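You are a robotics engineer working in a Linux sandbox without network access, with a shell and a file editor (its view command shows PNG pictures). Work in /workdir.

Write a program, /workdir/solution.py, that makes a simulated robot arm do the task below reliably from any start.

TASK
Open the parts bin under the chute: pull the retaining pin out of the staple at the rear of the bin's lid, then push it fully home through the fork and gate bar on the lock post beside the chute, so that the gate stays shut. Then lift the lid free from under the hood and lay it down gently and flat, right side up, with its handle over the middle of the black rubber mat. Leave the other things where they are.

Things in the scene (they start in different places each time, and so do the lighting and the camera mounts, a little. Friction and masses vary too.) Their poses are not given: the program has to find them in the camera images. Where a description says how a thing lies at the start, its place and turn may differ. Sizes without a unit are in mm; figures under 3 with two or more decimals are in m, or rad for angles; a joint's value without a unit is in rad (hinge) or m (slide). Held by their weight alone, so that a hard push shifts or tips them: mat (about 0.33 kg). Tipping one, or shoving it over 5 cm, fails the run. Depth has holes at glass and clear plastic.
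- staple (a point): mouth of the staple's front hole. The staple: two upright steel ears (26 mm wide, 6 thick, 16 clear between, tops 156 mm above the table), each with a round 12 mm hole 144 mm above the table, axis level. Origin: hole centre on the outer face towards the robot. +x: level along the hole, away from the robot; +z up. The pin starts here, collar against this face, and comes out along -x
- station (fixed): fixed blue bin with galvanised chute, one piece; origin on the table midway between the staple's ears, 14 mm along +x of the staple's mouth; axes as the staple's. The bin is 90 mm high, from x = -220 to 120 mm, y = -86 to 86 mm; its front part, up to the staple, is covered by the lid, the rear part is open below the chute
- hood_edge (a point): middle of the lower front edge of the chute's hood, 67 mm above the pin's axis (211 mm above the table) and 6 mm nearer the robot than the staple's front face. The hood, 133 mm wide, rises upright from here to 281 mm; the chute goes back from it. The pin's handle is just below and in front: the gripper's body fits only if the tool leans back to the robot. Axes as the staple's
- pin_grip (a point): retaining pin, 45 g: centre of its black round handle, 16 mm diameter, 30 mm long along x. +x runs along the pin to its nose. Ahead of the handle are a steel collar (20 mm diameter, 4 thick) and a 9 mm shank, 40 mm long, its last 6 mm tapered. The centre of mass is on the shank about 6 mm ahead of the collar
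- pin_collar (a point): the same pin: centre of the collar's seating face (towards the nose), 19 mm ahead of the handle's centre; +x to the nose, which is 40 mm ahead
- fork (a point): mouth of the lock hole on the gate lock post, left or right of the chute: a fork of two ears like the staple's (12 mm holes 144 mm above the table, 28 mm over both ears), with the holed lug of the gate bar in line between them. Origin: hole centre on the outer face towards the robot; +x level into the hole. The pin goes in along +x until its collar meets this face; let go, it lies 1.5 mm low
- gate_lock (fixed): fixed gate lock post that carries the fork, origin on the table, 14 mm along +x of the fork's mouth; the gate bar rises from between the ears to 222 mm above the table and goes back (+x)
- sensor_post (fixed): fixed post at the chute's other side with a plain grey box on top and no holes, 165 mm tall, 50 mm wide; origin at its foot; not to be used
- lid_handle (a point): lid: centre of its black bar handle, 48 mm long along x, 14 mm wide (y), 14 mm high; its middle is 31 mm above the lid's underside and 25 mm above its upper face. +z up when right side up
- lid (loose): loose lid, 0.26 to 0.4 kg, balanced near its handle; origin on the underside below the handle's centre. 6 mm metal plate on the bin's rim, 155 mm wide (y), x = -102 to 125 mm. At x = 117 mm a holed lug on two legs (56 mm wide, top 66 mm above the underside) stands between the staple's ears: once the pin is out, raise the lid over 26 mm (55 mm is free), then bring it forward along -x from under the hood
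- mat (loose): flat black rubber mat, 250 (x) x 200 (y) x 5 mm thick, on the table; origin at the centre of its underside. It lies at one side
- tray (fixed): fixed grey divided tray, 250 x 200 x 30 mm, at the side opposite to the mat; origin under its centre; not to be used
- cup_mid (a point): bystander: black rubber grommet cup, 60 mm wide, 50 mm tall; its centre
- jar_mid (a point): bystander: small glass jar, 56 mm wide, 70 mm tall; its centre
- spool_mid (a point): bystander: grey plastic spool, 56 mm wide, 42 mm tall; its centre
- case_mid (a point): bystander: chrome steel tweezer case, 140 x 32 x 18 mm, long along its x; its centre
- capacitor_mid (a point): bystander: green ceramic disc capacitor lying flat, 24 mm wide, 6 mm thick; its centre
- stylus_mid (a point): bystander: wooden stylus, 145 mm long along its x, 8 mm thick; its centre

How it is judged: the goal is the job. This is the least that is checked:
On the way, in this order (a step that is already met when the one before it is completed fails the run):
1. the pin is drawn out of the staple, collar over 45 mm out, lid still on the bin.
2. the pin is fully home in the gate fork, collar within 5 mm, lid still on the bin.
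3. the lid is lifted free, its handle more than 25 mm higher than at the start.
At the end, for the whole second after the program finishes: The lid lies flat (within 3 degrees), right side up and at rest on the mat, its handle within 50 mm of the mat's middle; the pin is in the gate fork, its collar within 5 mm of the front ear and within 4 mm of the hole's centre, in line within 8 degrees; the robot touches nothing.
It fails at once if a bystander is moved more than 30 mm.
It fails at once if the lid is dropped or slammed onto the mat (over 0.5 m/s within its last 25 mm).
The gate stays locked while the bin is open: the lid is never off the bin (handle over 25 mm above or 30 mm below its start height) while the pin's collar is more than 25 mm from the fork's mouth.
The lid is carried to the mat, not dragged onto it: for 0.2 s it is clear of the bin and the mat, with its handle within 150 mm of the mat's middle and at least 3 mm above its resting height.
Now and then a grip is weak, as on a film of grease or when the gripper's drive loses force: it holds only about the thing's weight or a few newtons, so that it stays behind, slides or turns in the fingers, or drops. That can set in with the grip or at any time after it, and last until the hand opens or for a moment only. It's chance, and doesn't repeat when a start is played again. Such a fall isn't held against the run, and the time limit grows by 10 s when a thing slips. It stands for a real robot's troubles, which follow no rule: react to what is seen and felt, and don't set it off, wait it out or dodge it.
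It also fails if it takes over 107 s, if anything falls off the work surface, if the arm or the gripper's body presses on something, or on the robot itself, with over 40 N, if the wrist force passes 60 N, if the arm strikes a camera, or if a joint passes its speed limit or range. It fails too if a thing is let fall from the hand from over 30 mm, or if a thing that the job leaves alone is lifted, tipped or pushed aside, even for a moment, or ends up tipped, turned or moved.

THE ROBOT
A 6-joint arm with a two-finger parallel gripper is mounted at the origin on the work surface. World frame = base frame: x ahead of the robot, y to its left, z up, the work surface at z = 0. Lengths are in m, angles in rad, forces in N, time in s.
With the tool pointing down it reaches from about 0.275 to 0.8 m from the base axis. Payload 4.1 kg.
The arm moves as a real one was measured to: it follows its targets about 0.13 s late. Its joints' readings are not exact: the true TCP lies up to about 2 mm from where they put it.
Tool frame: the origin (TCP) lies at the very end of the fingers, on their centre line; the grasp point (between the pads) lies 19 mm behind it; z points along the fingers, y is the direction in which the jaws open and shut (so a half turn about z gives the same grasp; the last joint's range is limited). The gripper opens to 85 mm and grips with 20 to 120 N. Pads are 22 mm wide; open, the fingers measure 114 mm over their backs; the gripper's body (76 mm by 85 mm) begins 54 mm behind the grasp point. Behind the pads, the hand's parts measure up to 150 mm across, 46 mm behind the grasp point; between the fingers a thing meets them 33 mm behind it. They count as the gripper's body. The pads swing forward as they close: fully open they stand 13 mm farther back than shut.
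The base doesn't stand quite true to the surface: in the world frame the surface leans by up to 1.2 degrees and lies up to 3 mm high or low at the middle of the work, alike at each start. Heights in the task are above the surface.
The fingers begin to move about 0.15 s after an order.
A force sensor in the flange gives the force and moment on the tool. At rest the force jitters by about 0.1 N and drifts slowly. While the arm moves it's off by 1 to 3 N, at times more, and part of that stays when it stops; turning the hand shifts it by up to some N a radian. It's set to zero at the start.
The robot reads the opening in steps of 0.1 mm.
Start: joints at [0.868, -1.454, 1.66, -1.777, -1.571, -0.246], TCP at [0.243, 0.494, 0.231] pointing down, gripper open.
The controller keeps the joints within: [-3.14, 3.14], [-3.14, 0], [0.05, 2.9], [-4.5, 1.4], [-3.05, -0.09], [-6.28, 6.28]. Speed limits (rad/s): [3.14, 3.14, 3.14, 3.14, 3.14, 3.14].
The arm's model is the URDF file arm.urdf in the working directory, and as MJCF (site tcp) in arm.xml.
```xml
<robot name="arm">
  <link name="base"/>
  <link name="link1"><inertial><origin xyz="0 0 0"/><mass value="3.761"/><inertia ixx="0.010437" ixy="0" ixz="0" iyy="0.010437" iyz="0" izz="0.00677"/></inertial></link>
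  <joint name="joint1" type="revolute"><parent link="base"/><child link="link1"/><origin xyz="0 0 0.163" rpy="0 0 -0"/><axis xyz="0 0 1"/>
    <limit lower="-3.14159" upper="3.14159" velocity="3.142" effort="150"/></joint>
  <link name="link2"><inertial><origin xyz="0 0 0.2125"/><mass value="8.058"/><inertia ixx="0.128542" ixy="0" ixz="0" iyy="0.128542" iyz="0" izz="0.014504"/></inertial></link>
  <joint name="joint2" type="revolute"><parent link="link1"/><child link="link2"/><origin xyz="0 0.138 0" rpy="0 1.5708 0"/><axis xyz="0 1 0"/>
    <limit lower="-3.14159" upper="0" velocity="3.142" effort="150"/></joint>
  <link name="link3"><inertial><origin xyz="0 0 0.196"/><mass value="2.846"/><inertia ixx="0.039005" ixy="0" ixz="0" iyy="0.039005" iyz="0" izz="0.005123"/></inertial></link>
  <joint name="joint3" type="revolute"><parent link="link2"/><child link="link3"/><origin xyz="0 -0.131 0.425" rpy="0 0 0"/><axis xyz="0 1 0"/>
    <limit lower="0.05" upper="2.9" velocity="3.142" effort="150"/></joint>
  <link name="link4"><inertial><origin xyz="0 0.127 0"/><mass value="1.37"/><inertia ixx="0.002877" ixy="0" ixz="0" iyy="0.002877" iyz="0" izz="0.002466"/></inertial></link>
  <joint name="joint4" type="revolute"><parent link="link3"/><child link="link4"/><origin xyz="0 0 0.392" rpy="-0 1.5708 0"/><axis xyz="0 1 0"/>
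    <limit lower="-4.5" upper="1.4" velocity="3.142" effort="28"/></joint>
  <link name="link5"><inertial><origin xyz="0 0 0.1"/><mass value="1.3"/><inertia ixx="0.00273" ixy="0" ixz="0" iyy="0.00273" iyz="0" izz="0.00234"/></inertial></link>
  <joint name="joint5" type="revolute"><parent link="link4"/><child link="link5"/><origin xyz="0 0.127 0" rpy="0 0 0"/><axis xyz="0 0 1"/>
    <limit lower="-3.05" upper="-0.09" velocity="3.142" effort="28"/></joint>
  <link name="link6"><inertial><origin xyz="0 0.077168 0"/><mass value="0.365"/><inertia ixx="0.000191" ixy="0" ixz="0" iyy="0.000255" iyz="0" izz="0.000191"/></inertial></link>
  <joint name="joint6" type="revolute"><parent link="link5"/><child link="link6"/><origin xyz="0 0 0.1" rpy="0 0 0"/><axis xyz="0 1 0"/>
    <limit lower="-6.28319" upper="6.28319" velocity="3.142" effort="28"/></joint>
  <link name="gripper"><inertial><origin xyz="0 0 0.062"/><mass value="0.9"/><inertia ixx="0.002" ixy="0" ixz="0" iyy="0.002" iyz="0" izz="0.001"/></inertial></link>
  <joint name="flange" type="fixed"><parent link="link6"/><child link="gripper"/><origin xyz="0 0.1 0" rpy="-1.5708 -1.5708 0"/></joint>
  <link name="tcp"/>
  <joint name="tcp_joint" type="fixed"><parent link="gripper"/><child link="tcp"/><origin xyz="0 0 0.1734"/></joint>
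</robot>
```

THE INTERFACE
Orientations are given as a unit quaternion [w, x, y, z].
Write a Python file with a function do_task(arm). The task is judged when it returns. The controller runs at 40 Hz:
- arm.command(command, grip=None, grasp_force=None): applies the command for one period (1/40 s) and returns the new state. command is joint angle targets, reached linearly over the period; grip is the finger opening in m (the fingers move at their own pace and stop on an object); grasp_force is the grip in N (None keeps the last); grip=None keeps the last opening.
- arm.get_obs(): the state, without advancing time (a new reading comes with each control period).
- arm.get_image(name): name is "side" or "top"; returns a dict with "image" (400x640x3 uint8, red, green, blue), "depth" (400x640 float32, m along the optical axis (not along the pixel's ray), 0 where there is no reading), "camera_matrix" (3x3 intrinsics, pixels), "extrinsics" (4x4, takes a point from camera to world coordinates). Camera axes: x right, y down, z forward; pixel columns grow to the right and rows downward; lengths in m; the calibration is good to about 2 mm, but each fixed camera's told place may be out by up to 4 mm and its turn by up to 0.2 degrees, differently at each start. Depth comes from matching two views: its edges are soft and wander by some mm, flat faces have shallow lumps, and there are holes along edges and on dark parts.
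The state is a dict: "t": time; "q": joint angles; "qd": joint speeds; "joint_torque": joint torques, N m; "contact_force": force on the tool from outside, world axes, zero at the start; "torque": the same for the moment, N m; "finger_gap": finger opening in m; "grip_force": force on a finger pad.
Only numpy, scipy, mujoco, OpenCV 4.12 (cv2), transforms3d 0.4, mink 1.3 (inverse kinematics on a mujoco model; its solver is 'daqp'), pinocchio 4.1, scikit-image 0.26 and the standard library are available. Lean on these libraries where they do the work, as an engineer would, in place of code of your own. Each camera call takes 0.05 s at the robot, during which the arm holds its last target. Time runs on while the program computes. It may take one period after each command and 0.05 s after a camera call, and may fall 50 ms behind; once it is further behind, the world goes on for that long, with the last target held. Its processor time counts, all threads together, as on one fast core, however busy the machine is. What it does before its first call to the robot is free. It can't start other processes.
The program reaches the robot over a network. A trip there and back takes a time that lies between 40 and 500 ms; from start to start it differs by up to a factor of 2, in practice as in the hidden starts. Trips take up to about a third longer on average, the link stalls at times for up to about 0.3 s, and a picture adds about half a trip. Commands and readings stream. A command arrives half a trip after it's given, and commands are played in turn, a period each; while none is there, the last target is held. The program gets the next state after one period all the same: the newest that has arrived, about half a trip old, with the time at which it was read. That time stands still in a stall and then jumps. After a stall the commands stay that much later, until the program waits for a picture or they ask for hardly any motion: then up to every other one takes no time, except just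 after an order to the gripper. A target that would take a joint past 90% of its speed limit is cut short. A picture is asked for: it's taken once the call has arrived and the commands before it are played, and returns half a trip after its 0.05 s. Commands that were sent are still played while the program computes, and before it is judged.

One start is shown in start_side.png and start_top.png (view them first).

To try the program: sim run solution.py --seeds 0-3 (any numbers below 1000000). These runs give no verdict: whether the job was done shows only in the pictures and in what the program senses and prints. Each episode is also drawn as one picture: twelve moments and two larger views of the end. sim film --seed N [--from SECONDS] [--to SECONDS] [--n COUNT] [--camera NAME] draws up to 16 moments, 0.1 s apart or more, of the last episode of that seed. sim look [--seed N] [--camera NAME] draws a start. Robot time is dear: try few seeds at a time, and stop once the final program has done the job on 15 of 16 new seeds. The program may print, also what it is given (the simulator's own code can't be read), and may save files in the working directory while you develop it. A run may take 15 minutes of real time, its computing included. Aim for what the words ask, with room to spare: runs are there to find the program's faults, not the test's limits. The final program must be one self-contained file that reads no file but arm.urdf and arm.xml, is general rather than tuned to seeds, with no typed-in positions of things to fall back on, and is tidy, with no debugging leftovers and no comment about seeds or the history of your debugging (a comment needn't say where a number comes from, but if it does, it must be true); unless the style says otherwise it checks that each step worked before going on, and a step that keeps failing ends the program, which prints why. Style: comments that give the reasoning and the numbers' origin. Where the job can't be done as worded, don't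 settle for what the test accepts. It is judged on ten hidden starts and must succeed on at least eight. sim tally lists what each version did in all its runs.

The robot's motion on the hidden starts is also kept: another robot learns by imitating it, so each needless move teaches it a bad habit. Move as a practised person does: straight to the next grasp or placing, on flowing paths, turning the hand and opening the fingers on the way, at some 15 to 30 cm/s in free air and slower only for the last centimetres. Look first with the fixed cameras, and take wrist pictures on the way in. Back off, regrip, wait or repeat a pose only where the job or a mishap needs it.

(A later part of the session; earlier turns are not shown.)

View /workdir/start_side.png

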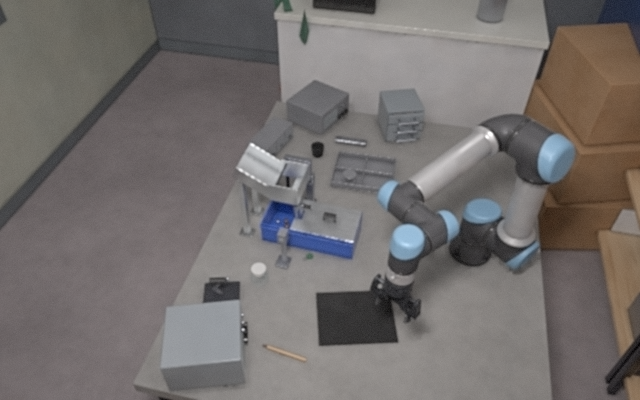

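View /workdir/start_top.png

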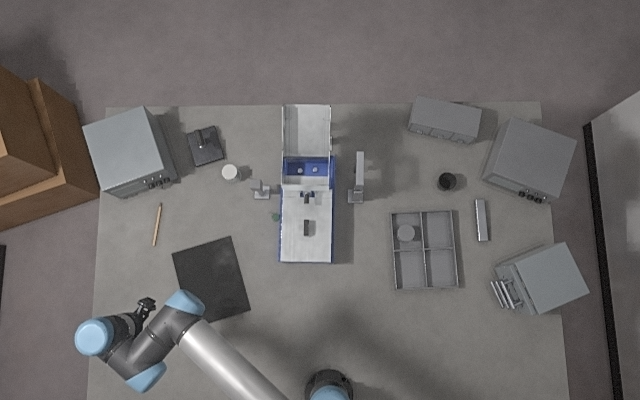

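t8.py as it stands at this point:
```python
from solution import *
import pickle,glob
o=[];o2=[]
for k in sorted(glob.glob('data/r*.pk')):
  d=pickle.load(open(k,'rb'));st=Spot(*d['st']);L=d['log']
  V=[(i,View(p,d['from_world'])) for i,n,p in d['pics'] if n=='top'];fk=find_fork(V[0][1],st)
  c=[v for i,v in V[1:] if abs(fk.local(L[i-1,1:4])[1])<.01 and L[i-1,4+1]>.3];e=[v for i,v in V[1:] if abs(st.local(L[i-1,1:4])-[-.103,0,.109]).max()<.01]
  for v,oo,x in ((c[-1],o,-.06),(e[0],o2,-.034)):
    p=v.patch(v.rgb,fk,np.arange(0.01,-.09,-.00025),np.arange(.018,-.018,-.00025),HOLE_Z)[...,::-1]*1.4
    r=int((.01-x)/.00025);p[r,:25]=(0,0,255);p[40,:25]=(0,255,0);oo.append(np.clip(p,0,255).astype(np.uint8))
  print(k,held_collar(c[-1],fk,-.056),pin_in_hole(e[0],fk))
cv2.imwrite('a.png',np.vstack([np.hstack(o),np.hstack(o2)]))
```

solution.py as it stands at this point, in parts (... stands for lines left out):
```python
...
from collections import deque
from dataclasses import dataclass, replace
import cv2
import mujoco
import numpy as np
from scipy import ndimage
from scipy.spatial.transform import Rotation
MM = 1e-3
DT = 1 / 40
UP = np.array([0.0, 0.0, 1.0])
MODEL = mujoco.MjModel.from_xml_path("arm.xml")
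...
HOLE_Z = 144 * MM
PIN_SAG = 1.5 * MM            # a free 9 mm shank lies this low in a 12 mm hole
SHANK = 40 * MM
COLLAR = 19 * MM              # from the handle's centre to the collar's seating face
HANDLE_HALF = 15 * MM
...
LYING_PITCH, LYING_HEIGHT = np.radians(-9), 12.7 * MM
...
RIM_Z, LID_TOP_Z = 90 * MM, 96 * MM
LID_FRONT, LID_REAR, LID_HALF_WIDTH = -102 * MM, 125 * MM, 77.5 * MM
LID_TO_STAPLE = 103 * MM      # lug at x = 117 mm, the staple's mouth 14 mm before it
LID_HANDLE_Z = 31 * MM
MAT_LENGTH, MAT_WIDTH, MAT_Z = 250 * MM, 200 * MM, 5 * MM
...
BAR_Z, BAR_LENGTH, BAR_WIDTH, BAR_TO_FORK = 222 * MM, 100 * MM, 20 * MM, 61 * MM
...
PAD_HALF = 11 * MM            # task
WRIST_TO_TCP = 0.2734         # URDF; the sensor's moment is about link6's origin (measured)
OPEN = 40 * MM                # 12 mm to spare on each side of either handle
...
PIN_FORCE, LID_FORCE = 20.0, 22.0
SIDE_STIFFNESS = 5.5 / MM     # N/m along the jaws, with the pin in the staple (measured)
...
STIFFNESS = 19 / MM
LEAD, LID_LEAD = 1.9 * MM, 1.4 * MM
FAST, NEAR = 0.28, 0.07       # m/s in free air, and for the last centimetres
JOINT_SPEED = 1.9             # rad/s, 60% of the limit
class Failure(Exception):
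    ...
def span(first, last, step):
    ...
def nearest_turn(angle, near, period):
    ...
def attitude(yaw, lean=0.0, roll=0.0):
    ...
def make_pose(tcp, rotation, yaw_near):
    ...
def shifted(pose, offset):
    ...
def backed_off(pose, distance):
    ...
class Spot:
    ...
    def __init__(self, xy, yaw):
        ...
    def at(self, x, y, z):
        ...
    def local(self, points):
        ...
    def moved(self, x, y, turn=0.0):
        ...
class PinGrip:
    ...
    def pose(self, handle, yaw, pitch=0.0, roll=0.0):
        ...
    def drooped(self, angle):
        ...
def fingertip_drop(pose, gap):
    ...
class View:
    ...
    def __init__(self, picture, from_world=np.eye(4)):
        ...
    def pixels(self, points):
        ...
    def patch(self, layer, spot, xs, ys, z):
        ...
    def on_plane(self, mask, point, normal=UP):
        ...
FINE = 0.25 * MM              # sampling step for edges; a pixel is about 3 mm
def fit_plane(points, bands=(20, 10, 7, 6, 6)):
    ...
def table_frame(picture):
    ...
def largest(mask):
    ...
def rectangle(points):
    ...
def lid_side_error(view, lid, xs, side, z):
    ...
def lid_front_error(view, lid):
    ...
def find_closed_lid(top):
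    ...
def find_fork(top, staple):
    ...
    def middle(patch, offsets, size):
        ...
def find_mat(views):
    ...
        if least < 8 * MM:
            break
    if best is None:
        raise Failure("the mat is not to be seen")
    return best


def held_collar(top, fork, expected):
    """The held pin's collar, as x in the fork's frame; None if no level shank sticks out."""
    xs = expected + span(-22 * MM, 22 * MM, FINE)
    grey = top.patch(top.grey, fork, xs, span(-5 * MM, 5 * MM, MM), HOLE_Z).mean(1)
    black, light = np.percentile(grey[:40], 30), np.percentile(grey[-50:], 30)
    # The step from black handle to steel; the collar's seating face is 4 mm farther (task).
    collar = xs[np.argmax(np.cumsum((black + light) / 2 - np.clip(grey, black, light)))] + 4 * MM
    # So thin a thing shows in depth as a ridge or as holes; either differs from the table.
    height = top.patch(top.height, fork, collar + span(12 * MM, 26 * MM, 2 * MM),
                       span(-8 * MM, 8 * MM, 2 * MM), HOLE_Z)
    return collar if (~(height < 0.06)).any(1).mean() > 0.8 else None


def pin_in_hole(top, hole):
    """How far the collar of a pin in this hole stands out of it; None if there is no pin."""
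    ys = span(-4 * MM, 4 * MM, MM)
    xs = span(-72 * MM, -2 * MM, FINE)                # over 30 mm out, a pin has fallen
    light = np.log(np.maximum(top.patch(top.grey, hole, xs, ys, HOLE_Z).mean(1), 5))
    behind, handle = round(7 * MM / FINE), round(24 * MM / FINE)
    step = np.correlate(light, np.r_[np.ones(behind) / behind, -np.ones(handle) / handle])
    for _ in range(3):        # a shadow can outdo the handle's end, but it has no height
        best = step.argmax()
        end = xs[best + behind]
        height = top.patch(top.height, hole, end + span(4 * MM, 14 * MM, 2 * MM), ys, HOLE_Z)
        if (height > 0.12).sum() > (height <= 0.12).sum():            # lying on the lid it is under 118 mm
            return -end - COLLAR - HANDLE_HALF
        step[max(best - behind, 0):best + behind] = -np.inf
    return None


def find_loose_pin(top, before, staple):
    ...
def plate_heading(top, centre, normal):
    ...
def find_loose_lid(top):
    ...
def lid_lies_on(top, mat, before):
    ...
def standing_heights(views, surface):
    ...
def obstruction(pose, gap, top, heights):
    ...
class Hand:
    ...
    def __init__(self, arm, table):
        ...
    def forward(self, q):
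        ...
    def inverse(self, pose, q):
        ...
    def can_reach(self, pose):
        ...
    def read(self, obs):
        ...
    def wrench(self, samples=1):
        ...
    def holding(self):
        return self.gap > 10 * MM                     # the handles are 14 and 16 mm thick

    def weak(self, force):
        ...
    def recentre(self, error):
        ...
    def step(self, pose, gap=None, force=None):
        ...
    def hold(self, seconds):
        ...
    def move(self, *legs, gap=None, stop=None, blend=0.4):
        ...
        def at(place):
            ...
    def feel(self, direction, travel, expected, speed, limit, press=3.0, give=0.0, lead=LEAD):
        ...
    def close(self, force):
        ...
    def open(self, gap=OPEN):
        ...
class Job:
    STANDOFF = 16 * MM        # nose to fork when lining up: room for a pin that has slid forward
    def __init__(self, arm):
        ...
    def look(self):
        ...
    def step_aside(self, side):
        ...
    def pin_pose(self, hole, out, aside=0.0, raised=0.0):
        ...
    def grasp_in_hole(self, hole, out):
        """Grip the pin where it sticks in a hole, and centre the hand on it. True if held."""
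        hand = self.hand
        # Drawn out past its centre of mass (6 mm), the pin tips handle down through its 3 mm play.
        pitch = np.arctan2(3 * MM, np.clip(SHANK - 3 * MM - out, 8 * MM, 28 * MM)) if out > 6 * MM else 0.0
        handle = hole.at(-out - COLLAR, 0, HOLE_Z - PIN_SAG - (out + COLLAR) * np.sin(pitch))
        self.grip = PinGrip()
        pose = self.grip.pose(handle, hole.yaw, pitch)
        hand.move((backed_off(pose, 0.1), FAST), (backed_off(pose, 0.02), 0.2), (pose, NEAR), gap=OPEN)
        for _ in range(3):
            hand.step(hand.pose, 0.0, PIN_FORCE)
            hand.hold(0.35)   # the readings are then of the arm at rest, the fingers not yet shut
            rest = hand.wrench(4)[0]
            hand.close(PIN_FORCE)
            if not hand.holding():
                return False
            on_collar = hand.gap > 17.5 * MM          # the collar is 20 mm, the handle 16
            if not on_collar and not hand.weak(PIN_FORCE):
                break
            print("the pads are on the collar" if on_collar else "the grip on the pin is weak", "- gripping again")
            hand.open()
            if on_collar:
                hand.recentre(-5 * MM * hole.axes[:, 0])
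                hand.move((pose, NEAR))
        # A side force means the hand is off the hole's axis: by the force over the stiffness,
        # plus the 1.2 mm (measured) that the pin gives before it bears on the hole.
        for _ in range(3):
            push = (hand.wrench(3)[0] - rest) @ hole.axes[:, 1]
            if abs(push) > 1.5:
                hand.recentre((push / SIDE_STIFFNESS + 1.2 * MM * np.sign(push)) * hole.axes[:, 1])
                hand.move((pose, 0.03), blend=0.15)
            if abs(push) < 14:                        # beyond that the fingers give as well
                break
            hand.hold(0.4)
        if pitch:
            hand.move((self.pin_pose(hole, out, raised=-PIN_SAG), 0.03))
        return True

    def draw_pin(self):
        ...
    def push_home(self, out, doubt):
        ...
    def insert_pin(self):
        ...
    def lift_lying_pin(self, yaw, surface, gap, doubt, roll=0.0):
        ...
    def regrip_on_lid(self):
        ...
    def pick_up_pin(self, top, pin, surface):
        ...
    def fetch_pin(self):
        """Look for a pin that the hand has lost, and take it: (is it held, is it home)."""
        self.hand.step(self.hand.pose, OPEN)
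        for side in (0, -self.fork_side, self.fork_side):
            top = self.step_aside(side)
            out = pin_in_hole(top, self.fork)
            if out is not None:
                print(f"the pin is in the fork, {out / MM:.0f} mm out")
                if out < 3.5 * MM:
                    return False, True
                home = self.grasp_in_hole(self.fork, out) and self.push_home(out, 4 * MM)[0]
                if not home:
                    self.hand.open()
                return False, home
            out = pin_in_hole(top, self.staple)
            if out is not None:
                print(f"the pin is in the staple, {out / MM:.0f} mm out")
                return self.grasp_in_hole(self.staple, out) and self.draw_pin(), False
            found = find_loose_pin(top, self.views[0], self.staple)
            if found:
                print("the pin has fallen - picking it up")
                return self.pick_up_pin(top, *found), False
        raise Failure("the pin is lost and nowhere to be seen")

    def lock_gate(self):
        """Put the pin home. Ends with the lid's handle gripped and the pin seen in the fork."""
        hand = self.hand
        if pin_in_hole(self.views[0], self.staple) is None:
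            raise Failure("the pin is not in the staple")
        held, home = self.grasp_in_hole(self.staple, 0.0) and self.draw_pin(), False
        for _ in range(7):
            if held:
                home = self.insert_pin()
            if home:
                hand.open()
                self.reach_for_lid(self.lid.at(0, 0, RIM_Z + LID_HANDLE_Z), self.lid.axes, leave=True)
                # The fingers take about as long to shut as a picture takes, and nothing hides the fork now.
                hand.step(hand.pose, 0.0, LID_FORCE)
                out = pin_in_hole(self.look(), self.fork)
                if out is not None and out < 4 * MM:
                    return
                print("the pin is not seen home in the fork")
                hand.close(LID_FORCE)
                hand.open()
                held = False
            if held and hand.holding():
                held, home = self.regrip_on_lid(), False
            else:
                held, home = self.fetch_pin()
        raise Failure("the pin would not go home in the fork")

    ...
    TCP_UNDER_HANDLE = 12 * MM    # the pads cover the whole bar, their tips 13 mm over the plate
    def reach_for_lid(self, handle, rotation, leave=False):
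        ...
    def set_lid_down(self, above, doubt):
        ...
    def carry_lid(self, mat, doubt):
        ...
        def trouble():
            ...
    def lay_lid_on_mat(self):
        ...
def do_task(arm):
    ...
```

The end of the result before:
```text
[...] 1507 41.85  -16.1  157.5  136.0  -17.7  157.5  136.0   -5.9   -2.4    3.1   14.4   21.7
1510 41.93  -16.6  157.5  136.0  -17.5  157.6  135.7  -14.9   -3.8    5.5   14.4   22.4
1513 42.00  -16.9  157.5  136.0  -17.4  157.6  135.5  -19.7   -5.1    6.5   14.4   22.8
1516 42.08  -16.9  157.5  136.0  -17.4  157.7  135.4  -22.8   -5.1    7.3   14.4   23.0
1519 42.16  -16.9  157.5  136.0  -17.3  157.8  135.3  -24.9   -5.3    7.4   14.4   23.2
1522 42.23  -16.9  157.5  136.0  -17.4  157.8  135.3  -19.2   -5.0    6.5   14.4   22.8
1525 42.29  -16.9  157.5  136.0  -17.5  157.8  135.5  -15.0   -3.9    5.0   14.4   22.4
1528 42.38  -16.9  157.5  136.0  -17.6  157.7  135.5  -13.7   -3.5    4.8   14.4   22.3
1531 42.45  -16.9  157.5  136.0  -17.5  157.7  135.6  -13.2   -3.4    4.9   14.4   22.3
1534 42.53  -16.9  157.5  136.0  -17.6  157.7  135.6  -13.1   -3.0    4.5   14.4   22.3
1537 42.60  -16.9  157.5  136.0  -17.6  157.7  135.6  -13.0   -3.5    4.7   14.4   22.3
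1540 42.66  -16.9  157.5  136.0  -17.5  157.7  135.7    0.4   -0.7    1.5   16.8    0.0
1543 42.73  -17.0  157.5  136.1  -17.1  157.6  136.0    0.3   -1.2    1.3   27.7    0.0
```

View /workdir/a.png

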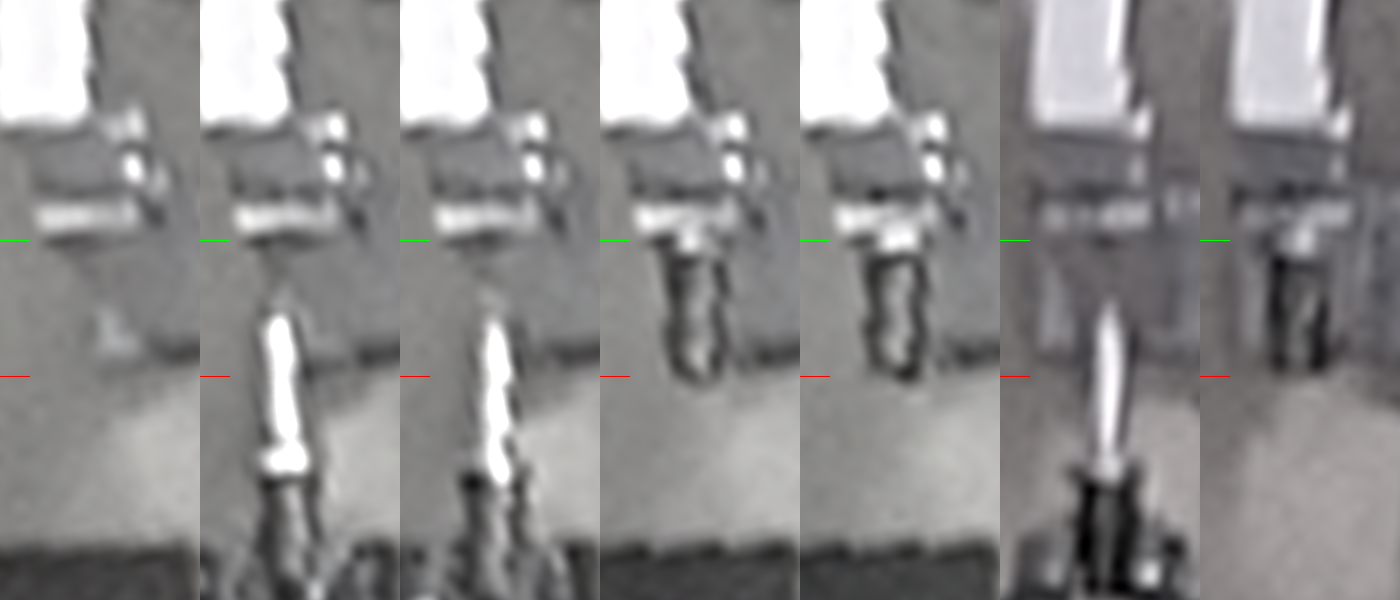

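```bash
cd /workdir; cat > e6.py <<'E'
exec(open('ed.py').read())
rep("def held_collar(",'''def shade_along(top, hole, xs):
    """Brightness along a hole's axis: the darker part of a pin handle's width, as its top may glint."""
    return np.percentile(top.patch(top.grey, hole, xs, span(-6 * MM, 6 * MM, MM), HOLE_Z), 30, axis=1)


def held_collar(''')
rep("grey = top.patch(top.grey, fork, xs, span(-5 * MM, 5 * MM, MM), HOLE_Z).mean(1)","grey = shade_along(top, fork, xs)")
rep("np.maximum(top.patch(top.grey, hole, xs, ys, HOLE_Z).mean(1), 5)","np.maximum(shade_along(top, hole, xs), 5)")
rep("        return self.gap > 10 * MM                     # the handles","        return 10 * MM < self.gap < 22 * MM           # the handles")
rep('''                hand.move((pose, NEAR))
''','''                hand.move((pose, NEAR))
        else:
            return False
''')
rep('''            hand.open()
        if not hand.holding():
            return False
        start, rest''','''            hand.open()
        else:
            return False
        if not hand.holding():
            return False
        start, rest''')
rep("                if out is not None and out < 4 * MM:","                # The collar was felt to seat; the picture, good to 3 mm, shows that the pin stayed.\n                if out is not None and out < 5 * MM:")
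rep("if out < 3.5 * MM:","if out < 2.5 * MM:")
open('solution.py','w').write(s)
E
python3 e6.py; python3 t8.py; cat solution.py | sed -n '395,900p'
```

```text
data/r32814577.pk -0.061249999999999985 0.0012499999999999768
data/r33098721.pk -0.05674999999999998 -0.0010000000000000252
data/r33167037.pk -0.05624999999999998 0.001499999999999977
data/r33630179.pk -0.05499999999999998 0.0029999999999999784
data/r33808452.pk -0.05474999999999998 0.0004999999999999762
data/r33907997.pk -0.05599999999999998 0.0007499999999999764
data/r33982692.pk -0.05849999999999998 0.001499999999999977
data/r34068816.pk -0.05449999999999998 0.0007499999999999764
data/r34582601.pk -0.05474999999999998 0.00024999999999997594
data/r35052960.pk -0.05549999999999998 0.0012499999999999768
data/r35396255.pk -0.05524999999999998 0.0019999999999999775
data/r36136559.pk -0.05649999999999998 0.0022499999999999777
data/r36189443.pk -0.05774999999999998 -0.0002500000000000245
        stands = np.nanpercentile((top.points[bar] - point) @ normal, 80)
        if share > 0.7 and 12 * MM < stands < 40 * MM and -0.01 < point[2] < 0.15:
            centre = top.on_plane(bar, point + 26 * MM * normal, normal).mean(0) - 26 * MM * normal
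            score, centre, axes = plate_heading(top, centre, normal)
            if score > most:
                best, most = (centre + (LID_HANDLE_Z - LID_TOP_Z + RIM_Z) * normal, axes), score
    return best


def lid_lies_on(top, mat, before):
    """Whether the light plate shows on the mat, at its height, wherever the arm leaves it open."""
    z = MAT_Z + LID_TOP_Z - RIM_Z
    grid = mat, span(-0.095, 0.095, 3 * MM), span(-0.068, 0.068, 3 * MM), z
    height = top.patch(top.height, *grid)
    seen = height < 30 * MM
    if seen.mean() < 0.05:
        return False
    black = np.percentile(before.patch(before.grey, *grid), 30)
    return abs(np.median(height[seen]) - z) < 5 * MM and (top.patch(top.grey, *grid)[seen] > 1.5 * black).mean() > 0.7


def standing_heights(views, surface):
    """Per pixel, the height of what stands in all the views, which leaves out the arm and the pin."""
    height = np.fmin.reduce([top.height for top in views])
    height = cv2.medianBlur(np.nan_to_num(height), 3)
    # Depth smooths thin things: the tray's 30 mm walls read about half their height (measured).
    over = height - surface
    return ndimage.maximum_filter(np.where(over > 7 * MM, height + np.minimum(over, 15 * MM), -1), 3)


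def obstruction(pose, gap, top, heights):
    """How many points of the hand's outline, at this pose, are under those heights."""
    finger = gap / 2 / MM + 7
    # Pads with the room they close through, fingers, knuckles and body, in mm (task and
    # measured): half depth, half width, and from where to where behind the TCP.
    boxes = [(11, finger, 0, 35), (16, finger + 13, 40, 55), (19, 64, 58, 115), (40, 43, 73, 330)]
    hull = np.vstack([np.mgrid[-x:x:5j, -y:y:9j, near:far:7j].reshape(3, -1).T for x, y, near, far in boxes])
    points = pose[:3] + hull * MM @ attitude(*pose[3:]).T
    u, v = np.clip(np.round(top.pixels(points)).astype(int), 0, np.array(heights.shape[::-1]) - 1).T
    return (heights[v, u] > points[:, 2]).sum()


# -------------------------------------------------------------------------------- motion

class Hand:
    """Streams hand poses, given in the table frame, and keeps the latest readings in that frame."""

    def __init__(self, arm, table):
        self.arm, self.table, self.data = arm, table, mujoco.MjData(MODEL)
        self.wrenches = deque(maxlen=40)
        self.read(arm.get_obs())
        self.q = np.array(self.obs["q"])
        tcp, rotation = self.forward(self.q)
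        # Of the two half turns that give the same grasp, keep the one the hand starts nearer to.
        self.down = np.diag([1.0, -1, -1] if rotation[0, 0] > 0 else [-1.0, 1, -1])
        self.pose = make_pose(tcp, rotation @ self.down, 0)

    def forward(self, q):
        self.data.qpos[:] = q
        mujoco.mj_kinematics(MODEL, self.data)
        to_table = self.table[:3, :3].T
        return (to_table @ (self.data.site_xpos[0] - self.table[:3, 3]),
                to_table @ self.data.site_xmat[0].reshape(3, 3))

    def inverse(self, pose, q):
        """Newton steps from a nearby solution, so the arm never changes its branch."""
        goal, jacobian = attitude(*pose[3:]) @ self.down, np.zeros((6, 6))
        for _ in range(3):
            tcp, rotation = self.forward(q)
            mujoco.mj_comPos(MODEL, self.data)
            mujoco.mj_jacSite(MODEL, self.data, jacobian[:3], jacobian[3:], 0)
            error = np.array([pose[:3] - tcp, Rotation.from_matrix(goal @ rotation.T).as_rotvec()])
            q = q + np.linalg.solve(jacobian, (error @ self.table[:3, :3].T).ravel())
        return q

    def can_reach(self, pose):
        """Whether the straight way to a pose stays clear of joint limits and singularities."""
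        q = self.q
        for step in np.linspace(self.pose, pose, 40):
            last, q = q, self.inverse(step, q)
            if (abs(q - last).max() > 0.25 or (q < MODEL.jnt_range[:, 0] + 0.2).any()
                    or (q > MODEL.jnt_range[:, 1] - 0.2).any()):
                return False
        return True

    def read(self, obs):
        self.obs, self.gap = obs, obs["finger_gap"]
        self.tcp = self.forward(obs["q"])[0]
        self.wrenches.append(np.array([obs["contact_force"], obs["torque"]]) @ self.table[:3, :3])

    def wrench(self, samples=1):
        """Force and moment, averaged over the latest readings."""
        return np.mean(list(self.wrenches)[-samples:], 0)

    def holding(self):
        return 10 * MM < self.gap < 22 * MM           # the handles are 14 and 16 mm thick

    def weak(self, force):
        return self.obs["grip_force"] < 0.7 * force   # a sound grip reads 0.95 to 1.2 (measured)

    def recentre(self, error):
        """Take in that things really are `error` from where the table frame had put them."""
        self.table[:3, 3] += self.table[:3, :3] @ error
        self.pose = shifted(self.pose, -error)

    def step(self, pose, gap=None, force=None):
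        self.pose, self.q = pose, self.inverse(pose, self.q)
        self.read(self.arm.command(self.q, gap, force))

    def hold(self, seconds):
        for _ in range(round(seconds / DT)):
            self.step(self.pose)

    def move(self, *legs, gap=None, stop=None, blend=0.4):
        """Flow through (pose, speed) legs; brake and return False if `stop()` turns true.

        The straight legs are smoothed in time over `blend` seconds, which rounds the corners
        (by about 7 mm at full speed) and bounds the acceleration.
        """
        times, poses = [0.0], [self.pose]
        for pose, speed in legs:
            change = pose - poses[-1]
            turning = np.linalg.norm(change[3:]) / 1.2                    # at most 1.2 rad/s
            times.append(times[-1] + max(np.linalg.norm(change[:3]) / speed, turning, 1e-3))
            poses.append(pose)
        window = np.hanning(round(blend / DT) + 2)[1:-1]
        ticks = np.arange(1 - len(window), np.ceil(times[-1] / DT) + len(window)) * DT
        path = np.transpose([np.convolve(np.interp(ticks, times, column), window / window.sum(), "valid")
                             for column in np.transpose(poses)])
        def at(place):
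            return np.array([np.interp(place, np.arange(len(path)), column) for column in path.T])

        place = 0.0
        while place < len(path) - 1:
            # Close to the base the wrist must turn fast; there the pace gives way to the joints.
            turn = abs(self.inverse(at(place + 1), self.q) - self.q).max()
            pace = JOINT_SPEED * DT / max(turn, JOINT_SPEED * DT)
            place += pace
            self.step(at(place), gap)
            if stop and stop():
                for later in place + pace * np.cumsum(np.linspace(1, 0, 8)[1:]):
                    self.step(at(later))
                return False
        return True

    def feel(self, direction, travel, expected, speed, limit, press=3.0, give=0.0, lead=LEAD):
        """Advance until something pushes back with `limit` N, then ease off to about `press` N.

        Returns the distance to the first touch (None if there is none within `travel`) and the
        wrench before it. The hand creeps through the `expected` stretches and goes at `speed`
        between them. With `give` (m/s per N, for each table axis) it also yields sideways.
        """
        start, first = self.pose, []
        ordered, rate, aside = 0.0, 0.0, np.zeros(3)
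        for _ in range(round(15 / DT)):
            if len(first) < 10:                       # these readings date from before the start
                first.append(self.wrench())
            rest = np.median(first, 0)
            force = self.wrench(2)[0] - rest[0]
            done, resistance = (self.tcp - start[:3]) @ direction, -force @ direction
            if resistance > limit:
                touch = done - resistance / STIFFNESS
                for distance in np.linspace(ordered, touch + press / STIFFNESS, 4)[1:]:
                    self.step(shifted(start, distance * direction + aside))
                return touch, rest
            if done > travel - 0.5 * MM or self.gap < 2 * MM:      # at the end, or the load is lost
                break
            bound = min([travel] + [max(near, done) + lead for near, far in expected if done < far])
            rate = max(0.0, min(rate + 0.2 * DT, speed, (bound - ordered) / 0.15))
            ordered += rate * DT
            across = force + resistance * direction
            across -= np.clip(across, -1.5, 1.5)      # the sensor wanders this much in motion
            aside = np.clip(aside + give * across * DT, -4 * MM, 4 * MM)
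            self.step(shifted(start, ordered * direction + aside))
        return None, rest

    def close(self, force):
        """Grip, and return when the fingers have come to rest on a handle, or on nothing."""
        still_gap, still_since = np.inf, 0.0
        for _ in range(round(1.6 / DT)):
            self.step(self.pose, 0.0, force)
            if abs(self.gap - still_gap) > 0.5 * MM or self.obs["grip_force"] < 2:
                still_gap, still_since = self.gap, self.obs["t"]
            if self.gap < 2 * MM or (self.gap < 22 * MM and self.obs["t"] - still_since > 0.06):
                return

    def open(self, gap=OPEN):
        """Let go, and return when the fingers are seen to have parted."""
        parted = min(self.gap + 3 * MM, gap - 2 * MM)
        for _ in range(round(2 / DT)):
            self.step(self.pose, gap)
            if self.gap > parted:
                return
        raise Failure("the fingers do not open")


# ------------------------------------------------------------------------------- the job

class Job:
    STANDOFF = 16 * MM        # nose to fork when lining up: room for a pin that has slid forward

    def __init__(self, arm):
        self.arm = arm
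        pictures = arm.get_image("top"), arm.get_image("side")
        frames = [table_frame(picture) for picture in pictures]
        top, side = (View(picture, np.linalg.inv(frame)) for picture, frame in zip(pictures, frames))
        self.from_world, self.views = np.linalg.inv(frames[0]), [top]
        self.lid = find_closed_lid(top)
        self.staple = self.lid.moved(LID_TO_STAPLE, 0)
        self.fork = find_fork(top, self.staple)
        self.fork_side = np.sign(self.staple.local(self.fork.origin)[1])
        # The cameras' pose errors are independent, so the robot goes by the mean of the two.
        # The side camera, on the left, sees the plate's near edge end at the rim's height.
        across = np.median(lid_side_error(side, self.lid, span(-0.08, 0.04, 4 * MM), 1, RIM_Z))
        self.hand = Hand(arm, np.mean(frames, 0))
        self.hand.recentre(self.lid.axes @ [lid_front_error(side, self.lid), across, 0] / 2)
        self.grip = PinGrip()

    def look(self):
        self.views.append(View(self.arm.get_image("top"), self.from_world))
        return self.views[-1]

    def step_aside(self, side):
        """Lift the empty hand out of the top camera's way, to one side (0: just to the front)."""
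        hand = self.hand
        clear = backed_off(hand.pose, 0.05)
        high = shifted(clear, max(0.22 - clear[2], 0) * UP)
        aside = np.r_[self.staple.at(-0.3, 0.33 * side, 0.25), self.staple.yaw, 0, 0]
        hand.move((clear, 0.15), (high, FAST), (aside, FAST))
        return self.look()

    # ---- pin

    def pin_pose(self, hole, out, aside=0.0, raised=0.0):
        """The hand's pose with the level pin's collar `out` before a hole's mouth."""
        return self.grip.pose(hole.at(-out - COLLAR, aside, HOLE_Z + raised), hole.yaw)

    def grasp_in_hole(self, hole, out):
        """Grip the pin where it sticks in a hole, and centre the hand on it. True if held."""
        hand = self.hand
        # Drawn out past its centre of mass (6 mm), the pin tips handle down through its 3 mm play.
        pitch = np.arctan2(3 * MM, np.clip(SHANK - 3 * MM - out, 8 * MM, 28 * MM)) if out > 6 * MM else 0.0
        handle = hole.at(-out - COLLAR, 0, HOLE_Z - PIN_SAG - (out + COLLAR) * np.sin(pitch))
        self.grip = PinGrip()
        pose = self.grip.pose(handle, hole.yaw, pitch)
        hand.move((backed_off(pose, 0.1), FAST), (backed_off(pose, 0.02), 0.2), (pose, NEAR), gap=OPEN)
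        for _ in range(3):
            hand.step(hand.pose, 0.0, PIN_FORCE)
            hand.hold(0.35)   # the readings are then of the arm at rest, the fingers not yet shut
            rest = hand.wrench(4)[0]
            hand.close(PIN_FORCE)
            if not hand.holding():
                return False
            on_collar = hand.gap > 17.5 * MM          # the collar is 20 mm, the handle 16
            if not on_collar and not hand.weak(PIN_FORCE):
                break
            print("the pads are on the collar" if on_collar else "the grip on the pin is weak", "- gripping again")
            hand.open()
            if on_collar:
                hand.recentre(-5 * MM * hole.axes[:, 0])
                hand.move((pose, NEAR))
        else:
            return False
        # A side force means the hand is off the hole's axis: by the force over the stiffness,
        # plus the 1.2 mm (measured) that the pin gives before it bears on the hole.
        for _ in range(3):
            push = (hand.wrench(3)[0] - rest) @ hole.axes[:, 1]
            if abs(push) > 1.5:
                hand.recentre((push / SIDE_STIFFNESS + 1.2 * MM * np.sign(push)) * hole.axes[:, 1])
                hand.move((pose, 0.03), blend=0.15)
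            if abs(push) < 14:                        # beyond that the fingers give as well
                break
            hand.hold(0.4)
        if pitch:
            hand.move((self.pin_pose(hole, out, raised=-PIN_SAG), 0.03))
        return True

    def draw_pin(self):
        """Pull the pin from the staple and bring it before the fork. True if it is still held."""
        hand = self.hand
        # Once the nose is out the hand rises, as the fingertips would graze the lid's handle.
        clear = self.pin_pose(self.staple, SHANK + 11 * MM, raised=-PIN_SAG / 2)
        over = self.pin_pose(self.staple, SHANK + 22 * MM, 10 * MM * self.fork_side, 14 * MM)
        return hand.move((clear, NEAR), (over, 0.12), (self.pin_pose(self.fork, SHANK + self.STANDOFF), 0.2),
                         stop=lambda: not hand.holding(), blend=0.3)

    def push_home(self, out, doubt):
        """Push in the pin, whose collar is `out` before the fork, give or take `doubt`.

        Returns whether it is home, and the height at which it met something (None if unknown).
        """
        hand, (forward, sideways, _) = self.hand, self.fork.axes.T
        face = out - SHANK
        expected = [(face - doubt, face + 2.5 * MM), (out - doubt, np.inf)]
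        give = np.array([0.3, 0.3, 0.15]) * MM        # gain x stiffness x delay stays near 0.6
        done, rest = hand.feel(forward, out + 14 * MM, expected, 0.03, 7.0, press=20.0, give=give)
        if done is None or not hand.holding():
            return False, None
        # The force's line of action tells how high the contact is: moment = lever x force.
        hand.hold(0.3)
        force, moment = (hand.wrench(7) - rest) @ self.fork.axes
        if force[0] > -4:
            return False, None
        wrist = self.fork.local(backed_off(hand.pose, WRIST_TO_TCP)[:3])
        height = wrist[2] + (moment[1] - wrist[0] * force[2]) / force[0]
        home = done > out - 6 * MM and abs(height - HOLE_Z) < 20 * MM
        if home and done > out + 4 * MM:
            # Too far for the collar, unless the pin slid back in the pads. Before letting go,
            # make sure that the fork holds it: only then does it resist a move to the side.
            hand.move((shifted(hand.pose, -2.5 * MM * forward), 0.02), blend=0.15)
            hand.hold(0.4)
            seated = hand.pose
            home = hand.feel(sideways, 7 * MM, [], 0.008, 4.0)[0] is not None
            hand.move((seated, 0.02), blend=0.15)
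        return home, height

    def insert_pin(self):
        """From the standoff, put the held pin home. False if it is lost or needs a new grip."""
        hand, out = self.hand, SHANK + self.STANDOFF
        # The tapered nose finds a hole that is within about 3.5 mm, hence the steps of the search.
        aims = [(0, 0), (0, 3.5 * MM), (0, -3.5 * MM), (3.5 * MM, 0), (-3.5 * MM, 0)]
        for attempt in range(6):
            hand.hold(0.1)    # the arm runs 0.13 s behind its targets (task)
            collar = held_collar(self.look(), self.fork, -out)
            if collar is None or not hand.holding():
                return False
            slid = collar + out
            if abs(slid) > 2.5 * MM:                  # less than that is within the picture's error
                if attempt and slid < -4 * MM:        # a mere touch pushed it back: a weak grip
                    return False
                self.grip = replace(self.grip, ahead=self.grip.ahead - slid)
            else:
                slid = 0.0
            home, height = self.push_home(out - slid, 5 * MM if slid or attempt else 3 * MM)
            if home:
                return True
            print("the pin did not go home")
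            hand.move((shifted(hand.pose, -3 * MM * self.fork.axes[:, 0]), 0.03), blend=0.15)
            low = None if height is None else HOLE_Z + aims[0][1] - height
            hopeless = low is None or abs(low) > 25 * MM or hand.weak(PIN_FORCE)
            hand.move((self.pin_pose(self.fork, out, *aims[0]), 0.05))
            if hopeless:
                return False
            if abs(low) > 3 * MM:
                print(f"its nose hangs {low / MM:.0f} mm low - levelling it")
                self.grip = self.grip.drooped(np.arcsin(low / (COLLAR + SHANK)))
            else:
                aims.pop(0)
            if not aims or not np.radians(10) < self.grip.lean < np.radians(62):
                return False
            hand.move((self.pin_pose(self.fork, out, *aims[0]), 0.05))
        return False

    def lift_lying_pin(self, yaw, surface, gap, doubt, roll=0.0):
        """Feel down to the surface astride a lying pin, grip it, and bring it before the fork.

        The pin is only 13 mm high at its axis, too low to trust the cameras' idea of the surface.
        """
        hand = self.hand
        start = hand.pose
        above = start[2] - fingertip_drop(start, gap) - surface
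        done, _ = hand.feel(-UP, above + 9 * MM, [(above - doubt, np.inf)], 0.02, 5.0)
        if done is None or above - done > 8 * MM:     # on the pin itself, or on something else
            return False
        hand.recentre((above - done) * UP)
        lowest = max(fingertip_drop(start, gap), fingertip_drop(start, 15 * MM))
        pose = np.r_[hand.pose[:2], surface + lowest + MM, start[3:]]
        hand.move((pose, 0.03), blend=0.15)
        hand.close(PIN_FORCE)
        if not hand.holding() or hand.gap > 17.5 * MM:
            hand.open(gap)
            return False
        pin = attitude(yaw, LYING_PITCH, roll)
        fingers = pin.T @ attitude(*pose[3:])[:, 2]
        self.grip = PinGrip(above=(pose[2] - surface - LYING_HEIGHT) / pin[2, 2],
                            lean=np.arctan2(-fingers[0], fingers[2]))
        high = np.r_[pose[:2], 0.18, pose[3:]]
        before = self.pin_pose(self.fork, SHANK + 0.07, raised=0.04)
        return hand.move((high, 0.15), (before, 0.2), (self.pin_pose(self.fork, SHANK + self.STANDOFF), 0.12),
                         stop=lambda: not hand.holding())

    def regrip_on_lid(self):
        """Lay the pin on the lid, which turns it back in the pads however it hangs, and grip anew."""
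        print("the pin has moved in the fingers - setting it on the lid for a new grip")
        hand, lean, gap = self.hand, PinGrip.lean + LYING_PITCH, 26 * MM      # no room to roll away
        # Beside the lid's handle, sweeping backwards so that a hanging nose trails and cannot dig in.
        y, yaw = 42 * MM * self.fork_side, self.lid.yaw
        high = np.r_[self.lid.at(-0.015, y, LID_TOP_Z + 0.08), yaw, np.radians(52), 0]
        low = np.r_[self.lid.at(-0.072, y, LID_TOP_Z + 0.02), yaw, lean, 0]
        rise = shifted(hand.pose, self.fork.axes @ [-0.03, 0, 0.045])
        if not hand.move((rise, 0.15), (high, 0.15), (low, 0.05), stop=lambda: not hand.holding()):
            return False
        hand.hold(0.3)
        above = low[2] - fingertip_drop(low, hand.gap) - LID_TOP_Z
        hand.feel(-UP, above + 8 * MM, [(above - 9 * MM, np.inf)], 0.02, 10.0)
        hand.open(gap)
        hand.move((shifted(hand.pose, MM * UP), 0.03), blend=0.15)
        hand.hold(0.3)
        return self.lift_lying_pin(yaw, LID_TOP_Z, gap, 0.02)

    def pick_up_pin(self, top, pin, surface):
        """Take a fallen pin by its handle, leaning the hand as its surroundings allow."""
        hand, gap = self.hand, 34 * MM
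        surface = min((0.0, MAT_Z, LID_TOP_Z), key=lambda known: abs(known - surface))
        heights = standing_heights([self.views[0], top], surface)
        yaw = nearest_turn(pin.yaw, self.staple.yaw, 2 * np.pi)
        handle = pin.at(0, 0, surface + LYING_HEIGHT)
        choices = []
        # The pin is round, so the hand may roll about it, but the more it does the less pad it gets.
        for roll, cost in zip(np.radians([0, 12, -12, 24, -24]), (0, 8, 8, 16, 16)):
            for lean in np.radians([36, 24, 14, 48]):
                pose = PinGrip(above=-5 * MM, lean=lean).pose(handle, yaw, LYING_PITCH, roll)
                pose[2] = surface + fingertip_drop(pose, gap)
                count = obstruction(pose, gap, top, heights)
                if count < 40:                        # up to that, it may be just the blur of the depth
                    choices.append((count + cost, count, pose, roll))
        choices.sort(key=lambda choice: choice[0])
        choice = next((choice for choice in choices if hand.can_reach(choice[2])), None)
        if choice is None:
            raise Failure("the pin has fallen where the hand cannot get at it")
        _, count, pose, roll = choice
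        doubt = 25 * MM if count > 8 else 6 * MM      # in a tight spot, creep from the height of the tray's walls
        near = shifted(pose, (doubt + 4 * MM) * UP)
        hand.move((np.r_[pose[:2], 0.2, pose[3:]], FAST), (shifted(near, 0.02 * UP), 0.2), (near, NEAR), gap=gap)
        hand.hold(0.2)
        return self.lift_lying_pin(yaw, surface, gap, doubt, roll)

    def fetch_pin(self):
        """Look for a pin that the hand has lost, and take it: (is it held, is it home)."""
        self.hand.step(self.hand.pose, OPEN)
        for side in (0, -self.fork_side, self.fork_side):
            top = self.step_aside(side)
            out = pin_in_hole(top, self.fork)
            if out is not None:
                print(f"the pin is in the fork, {out / MM:.0f} mm out")
                if out < 2.5 * MM:
                    return False, True
                home = self.grasp_in_hole(self.fork, out) and self.push_home(out, 4 * MM)[0]
                if not home:
                    self.hand.open()
                return False, home
            out = pin_in_hole(top, self.staple)
            if out is not None:
                print(f"the pin is in the staple, {out / MM:.0f} mm out")
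                return self.grasp_in_hole(self.staple, out) and self.draw_pin(), False
            found = find_loose_pin(top, self.views[0], self.staple)
            if found:
                print("the pin has fallen - picking it up")
                return self.pick_up_pin(top, *found), False
        raise Failure("the pin is lost and nowhere to be seen")

    def lock_gate(self):
        """Put the pin home. Ends with the lid's handle gripped and the pin seen in the fork."""
        hand = self.hand
        if pin_in_hole(self.views[0], self.staple) is None:
            raise Failure("the pin is not in the staple")
        held, home = self.grasp_in_hole(self.staple, 0.0) and self.draw_pin(), False
        for _ in range(7):
            if held:
                home = self.insert_pin()
            if home:
                hand.open()
                self.reach_for_lid(self.lid.at(0, 0, RIM_Z + LID_HANDLE_Z), self.lid.axes, leave=True)
                # The fingers take about as long to shut as a picture takes, and nothing hides the fork now.
                hand.step(hand.pose, 0.0, LID_FORCE)
                out = pin_in_hole(self.look(), self.fork)
                # The collar was felt to seat; the picture, good to 3 mm, shows that the pin stayed.
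                if out is not None and out < 5 * MM:
                    return
                print("the pin is not seen home in the fork")
                hand.close(LID_FORCE)
                hand.open()
                held = False
            if held and hand.holding():
                held, home = self.regrip_on_lid(), False
            else:
                held, home = self.fetch_pin()
        raise Failure("the pin would not go home in the fork")

    # ---- lid

    TCP_UNDER_HANDLE = 12 * MM    # the pads cover the whole bar, their tips 13 mm over the plate

    def reach_for_lid(self, handle, rotation, leave=False):
        hand = self.hand
        pose = make_pose(handle - self.TCP_UNDER_HANDLE * rotation[:, 2], rotation, self.staple.yaw)
        legs = [(backed_off(hand.pose, 0.04), 0.15)] if leave else []
        hand.move(*legs, (backed_off(pose, 0.06), FAST), (backed_off(pose, 0.02), 0.15), (pose, NEAR), gap=OPEN)

    def set_lid_down(self, above, doubt):
        """Lower the lid, thought to be `above` its support give or take `doubt`, and let go."""
        hand = self.hand
        # 7 N is its weight (under 4 N) and a light press, enough to flatten a lid that hangs askew.
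        done, _ = hand.feel(-UP, above + 0.02, [(above - doubt, np.inf)], 0.03, 7.0, press=6.0, lead=LID_LEAD)
        if done is None and hand.holding():
            raise Failure("nothing is felt under the lid")
        hand.open()

    def carry_lid(self, mat, doubt):
        """Lift the gripped lid and lay it on the mat. False if it slipped or snagged on the way."""
        hand, staple = self.hand, self.staple
        for _ in range(3):
            hand.close(LID_FORCE)
            if not hand.holding() or not hand.weak(LID_FORCE):
                break
            print("the grip on the lid is weak - gripping again")
Traceback (most recent call last):
  File "/workdir/t8.py", line 8, in <module>
    for v,oo,x in ((c[-1],o,-.06),(e[0],o2,-.034)):
                    ~^^^^
IndexError: list index out of range
```

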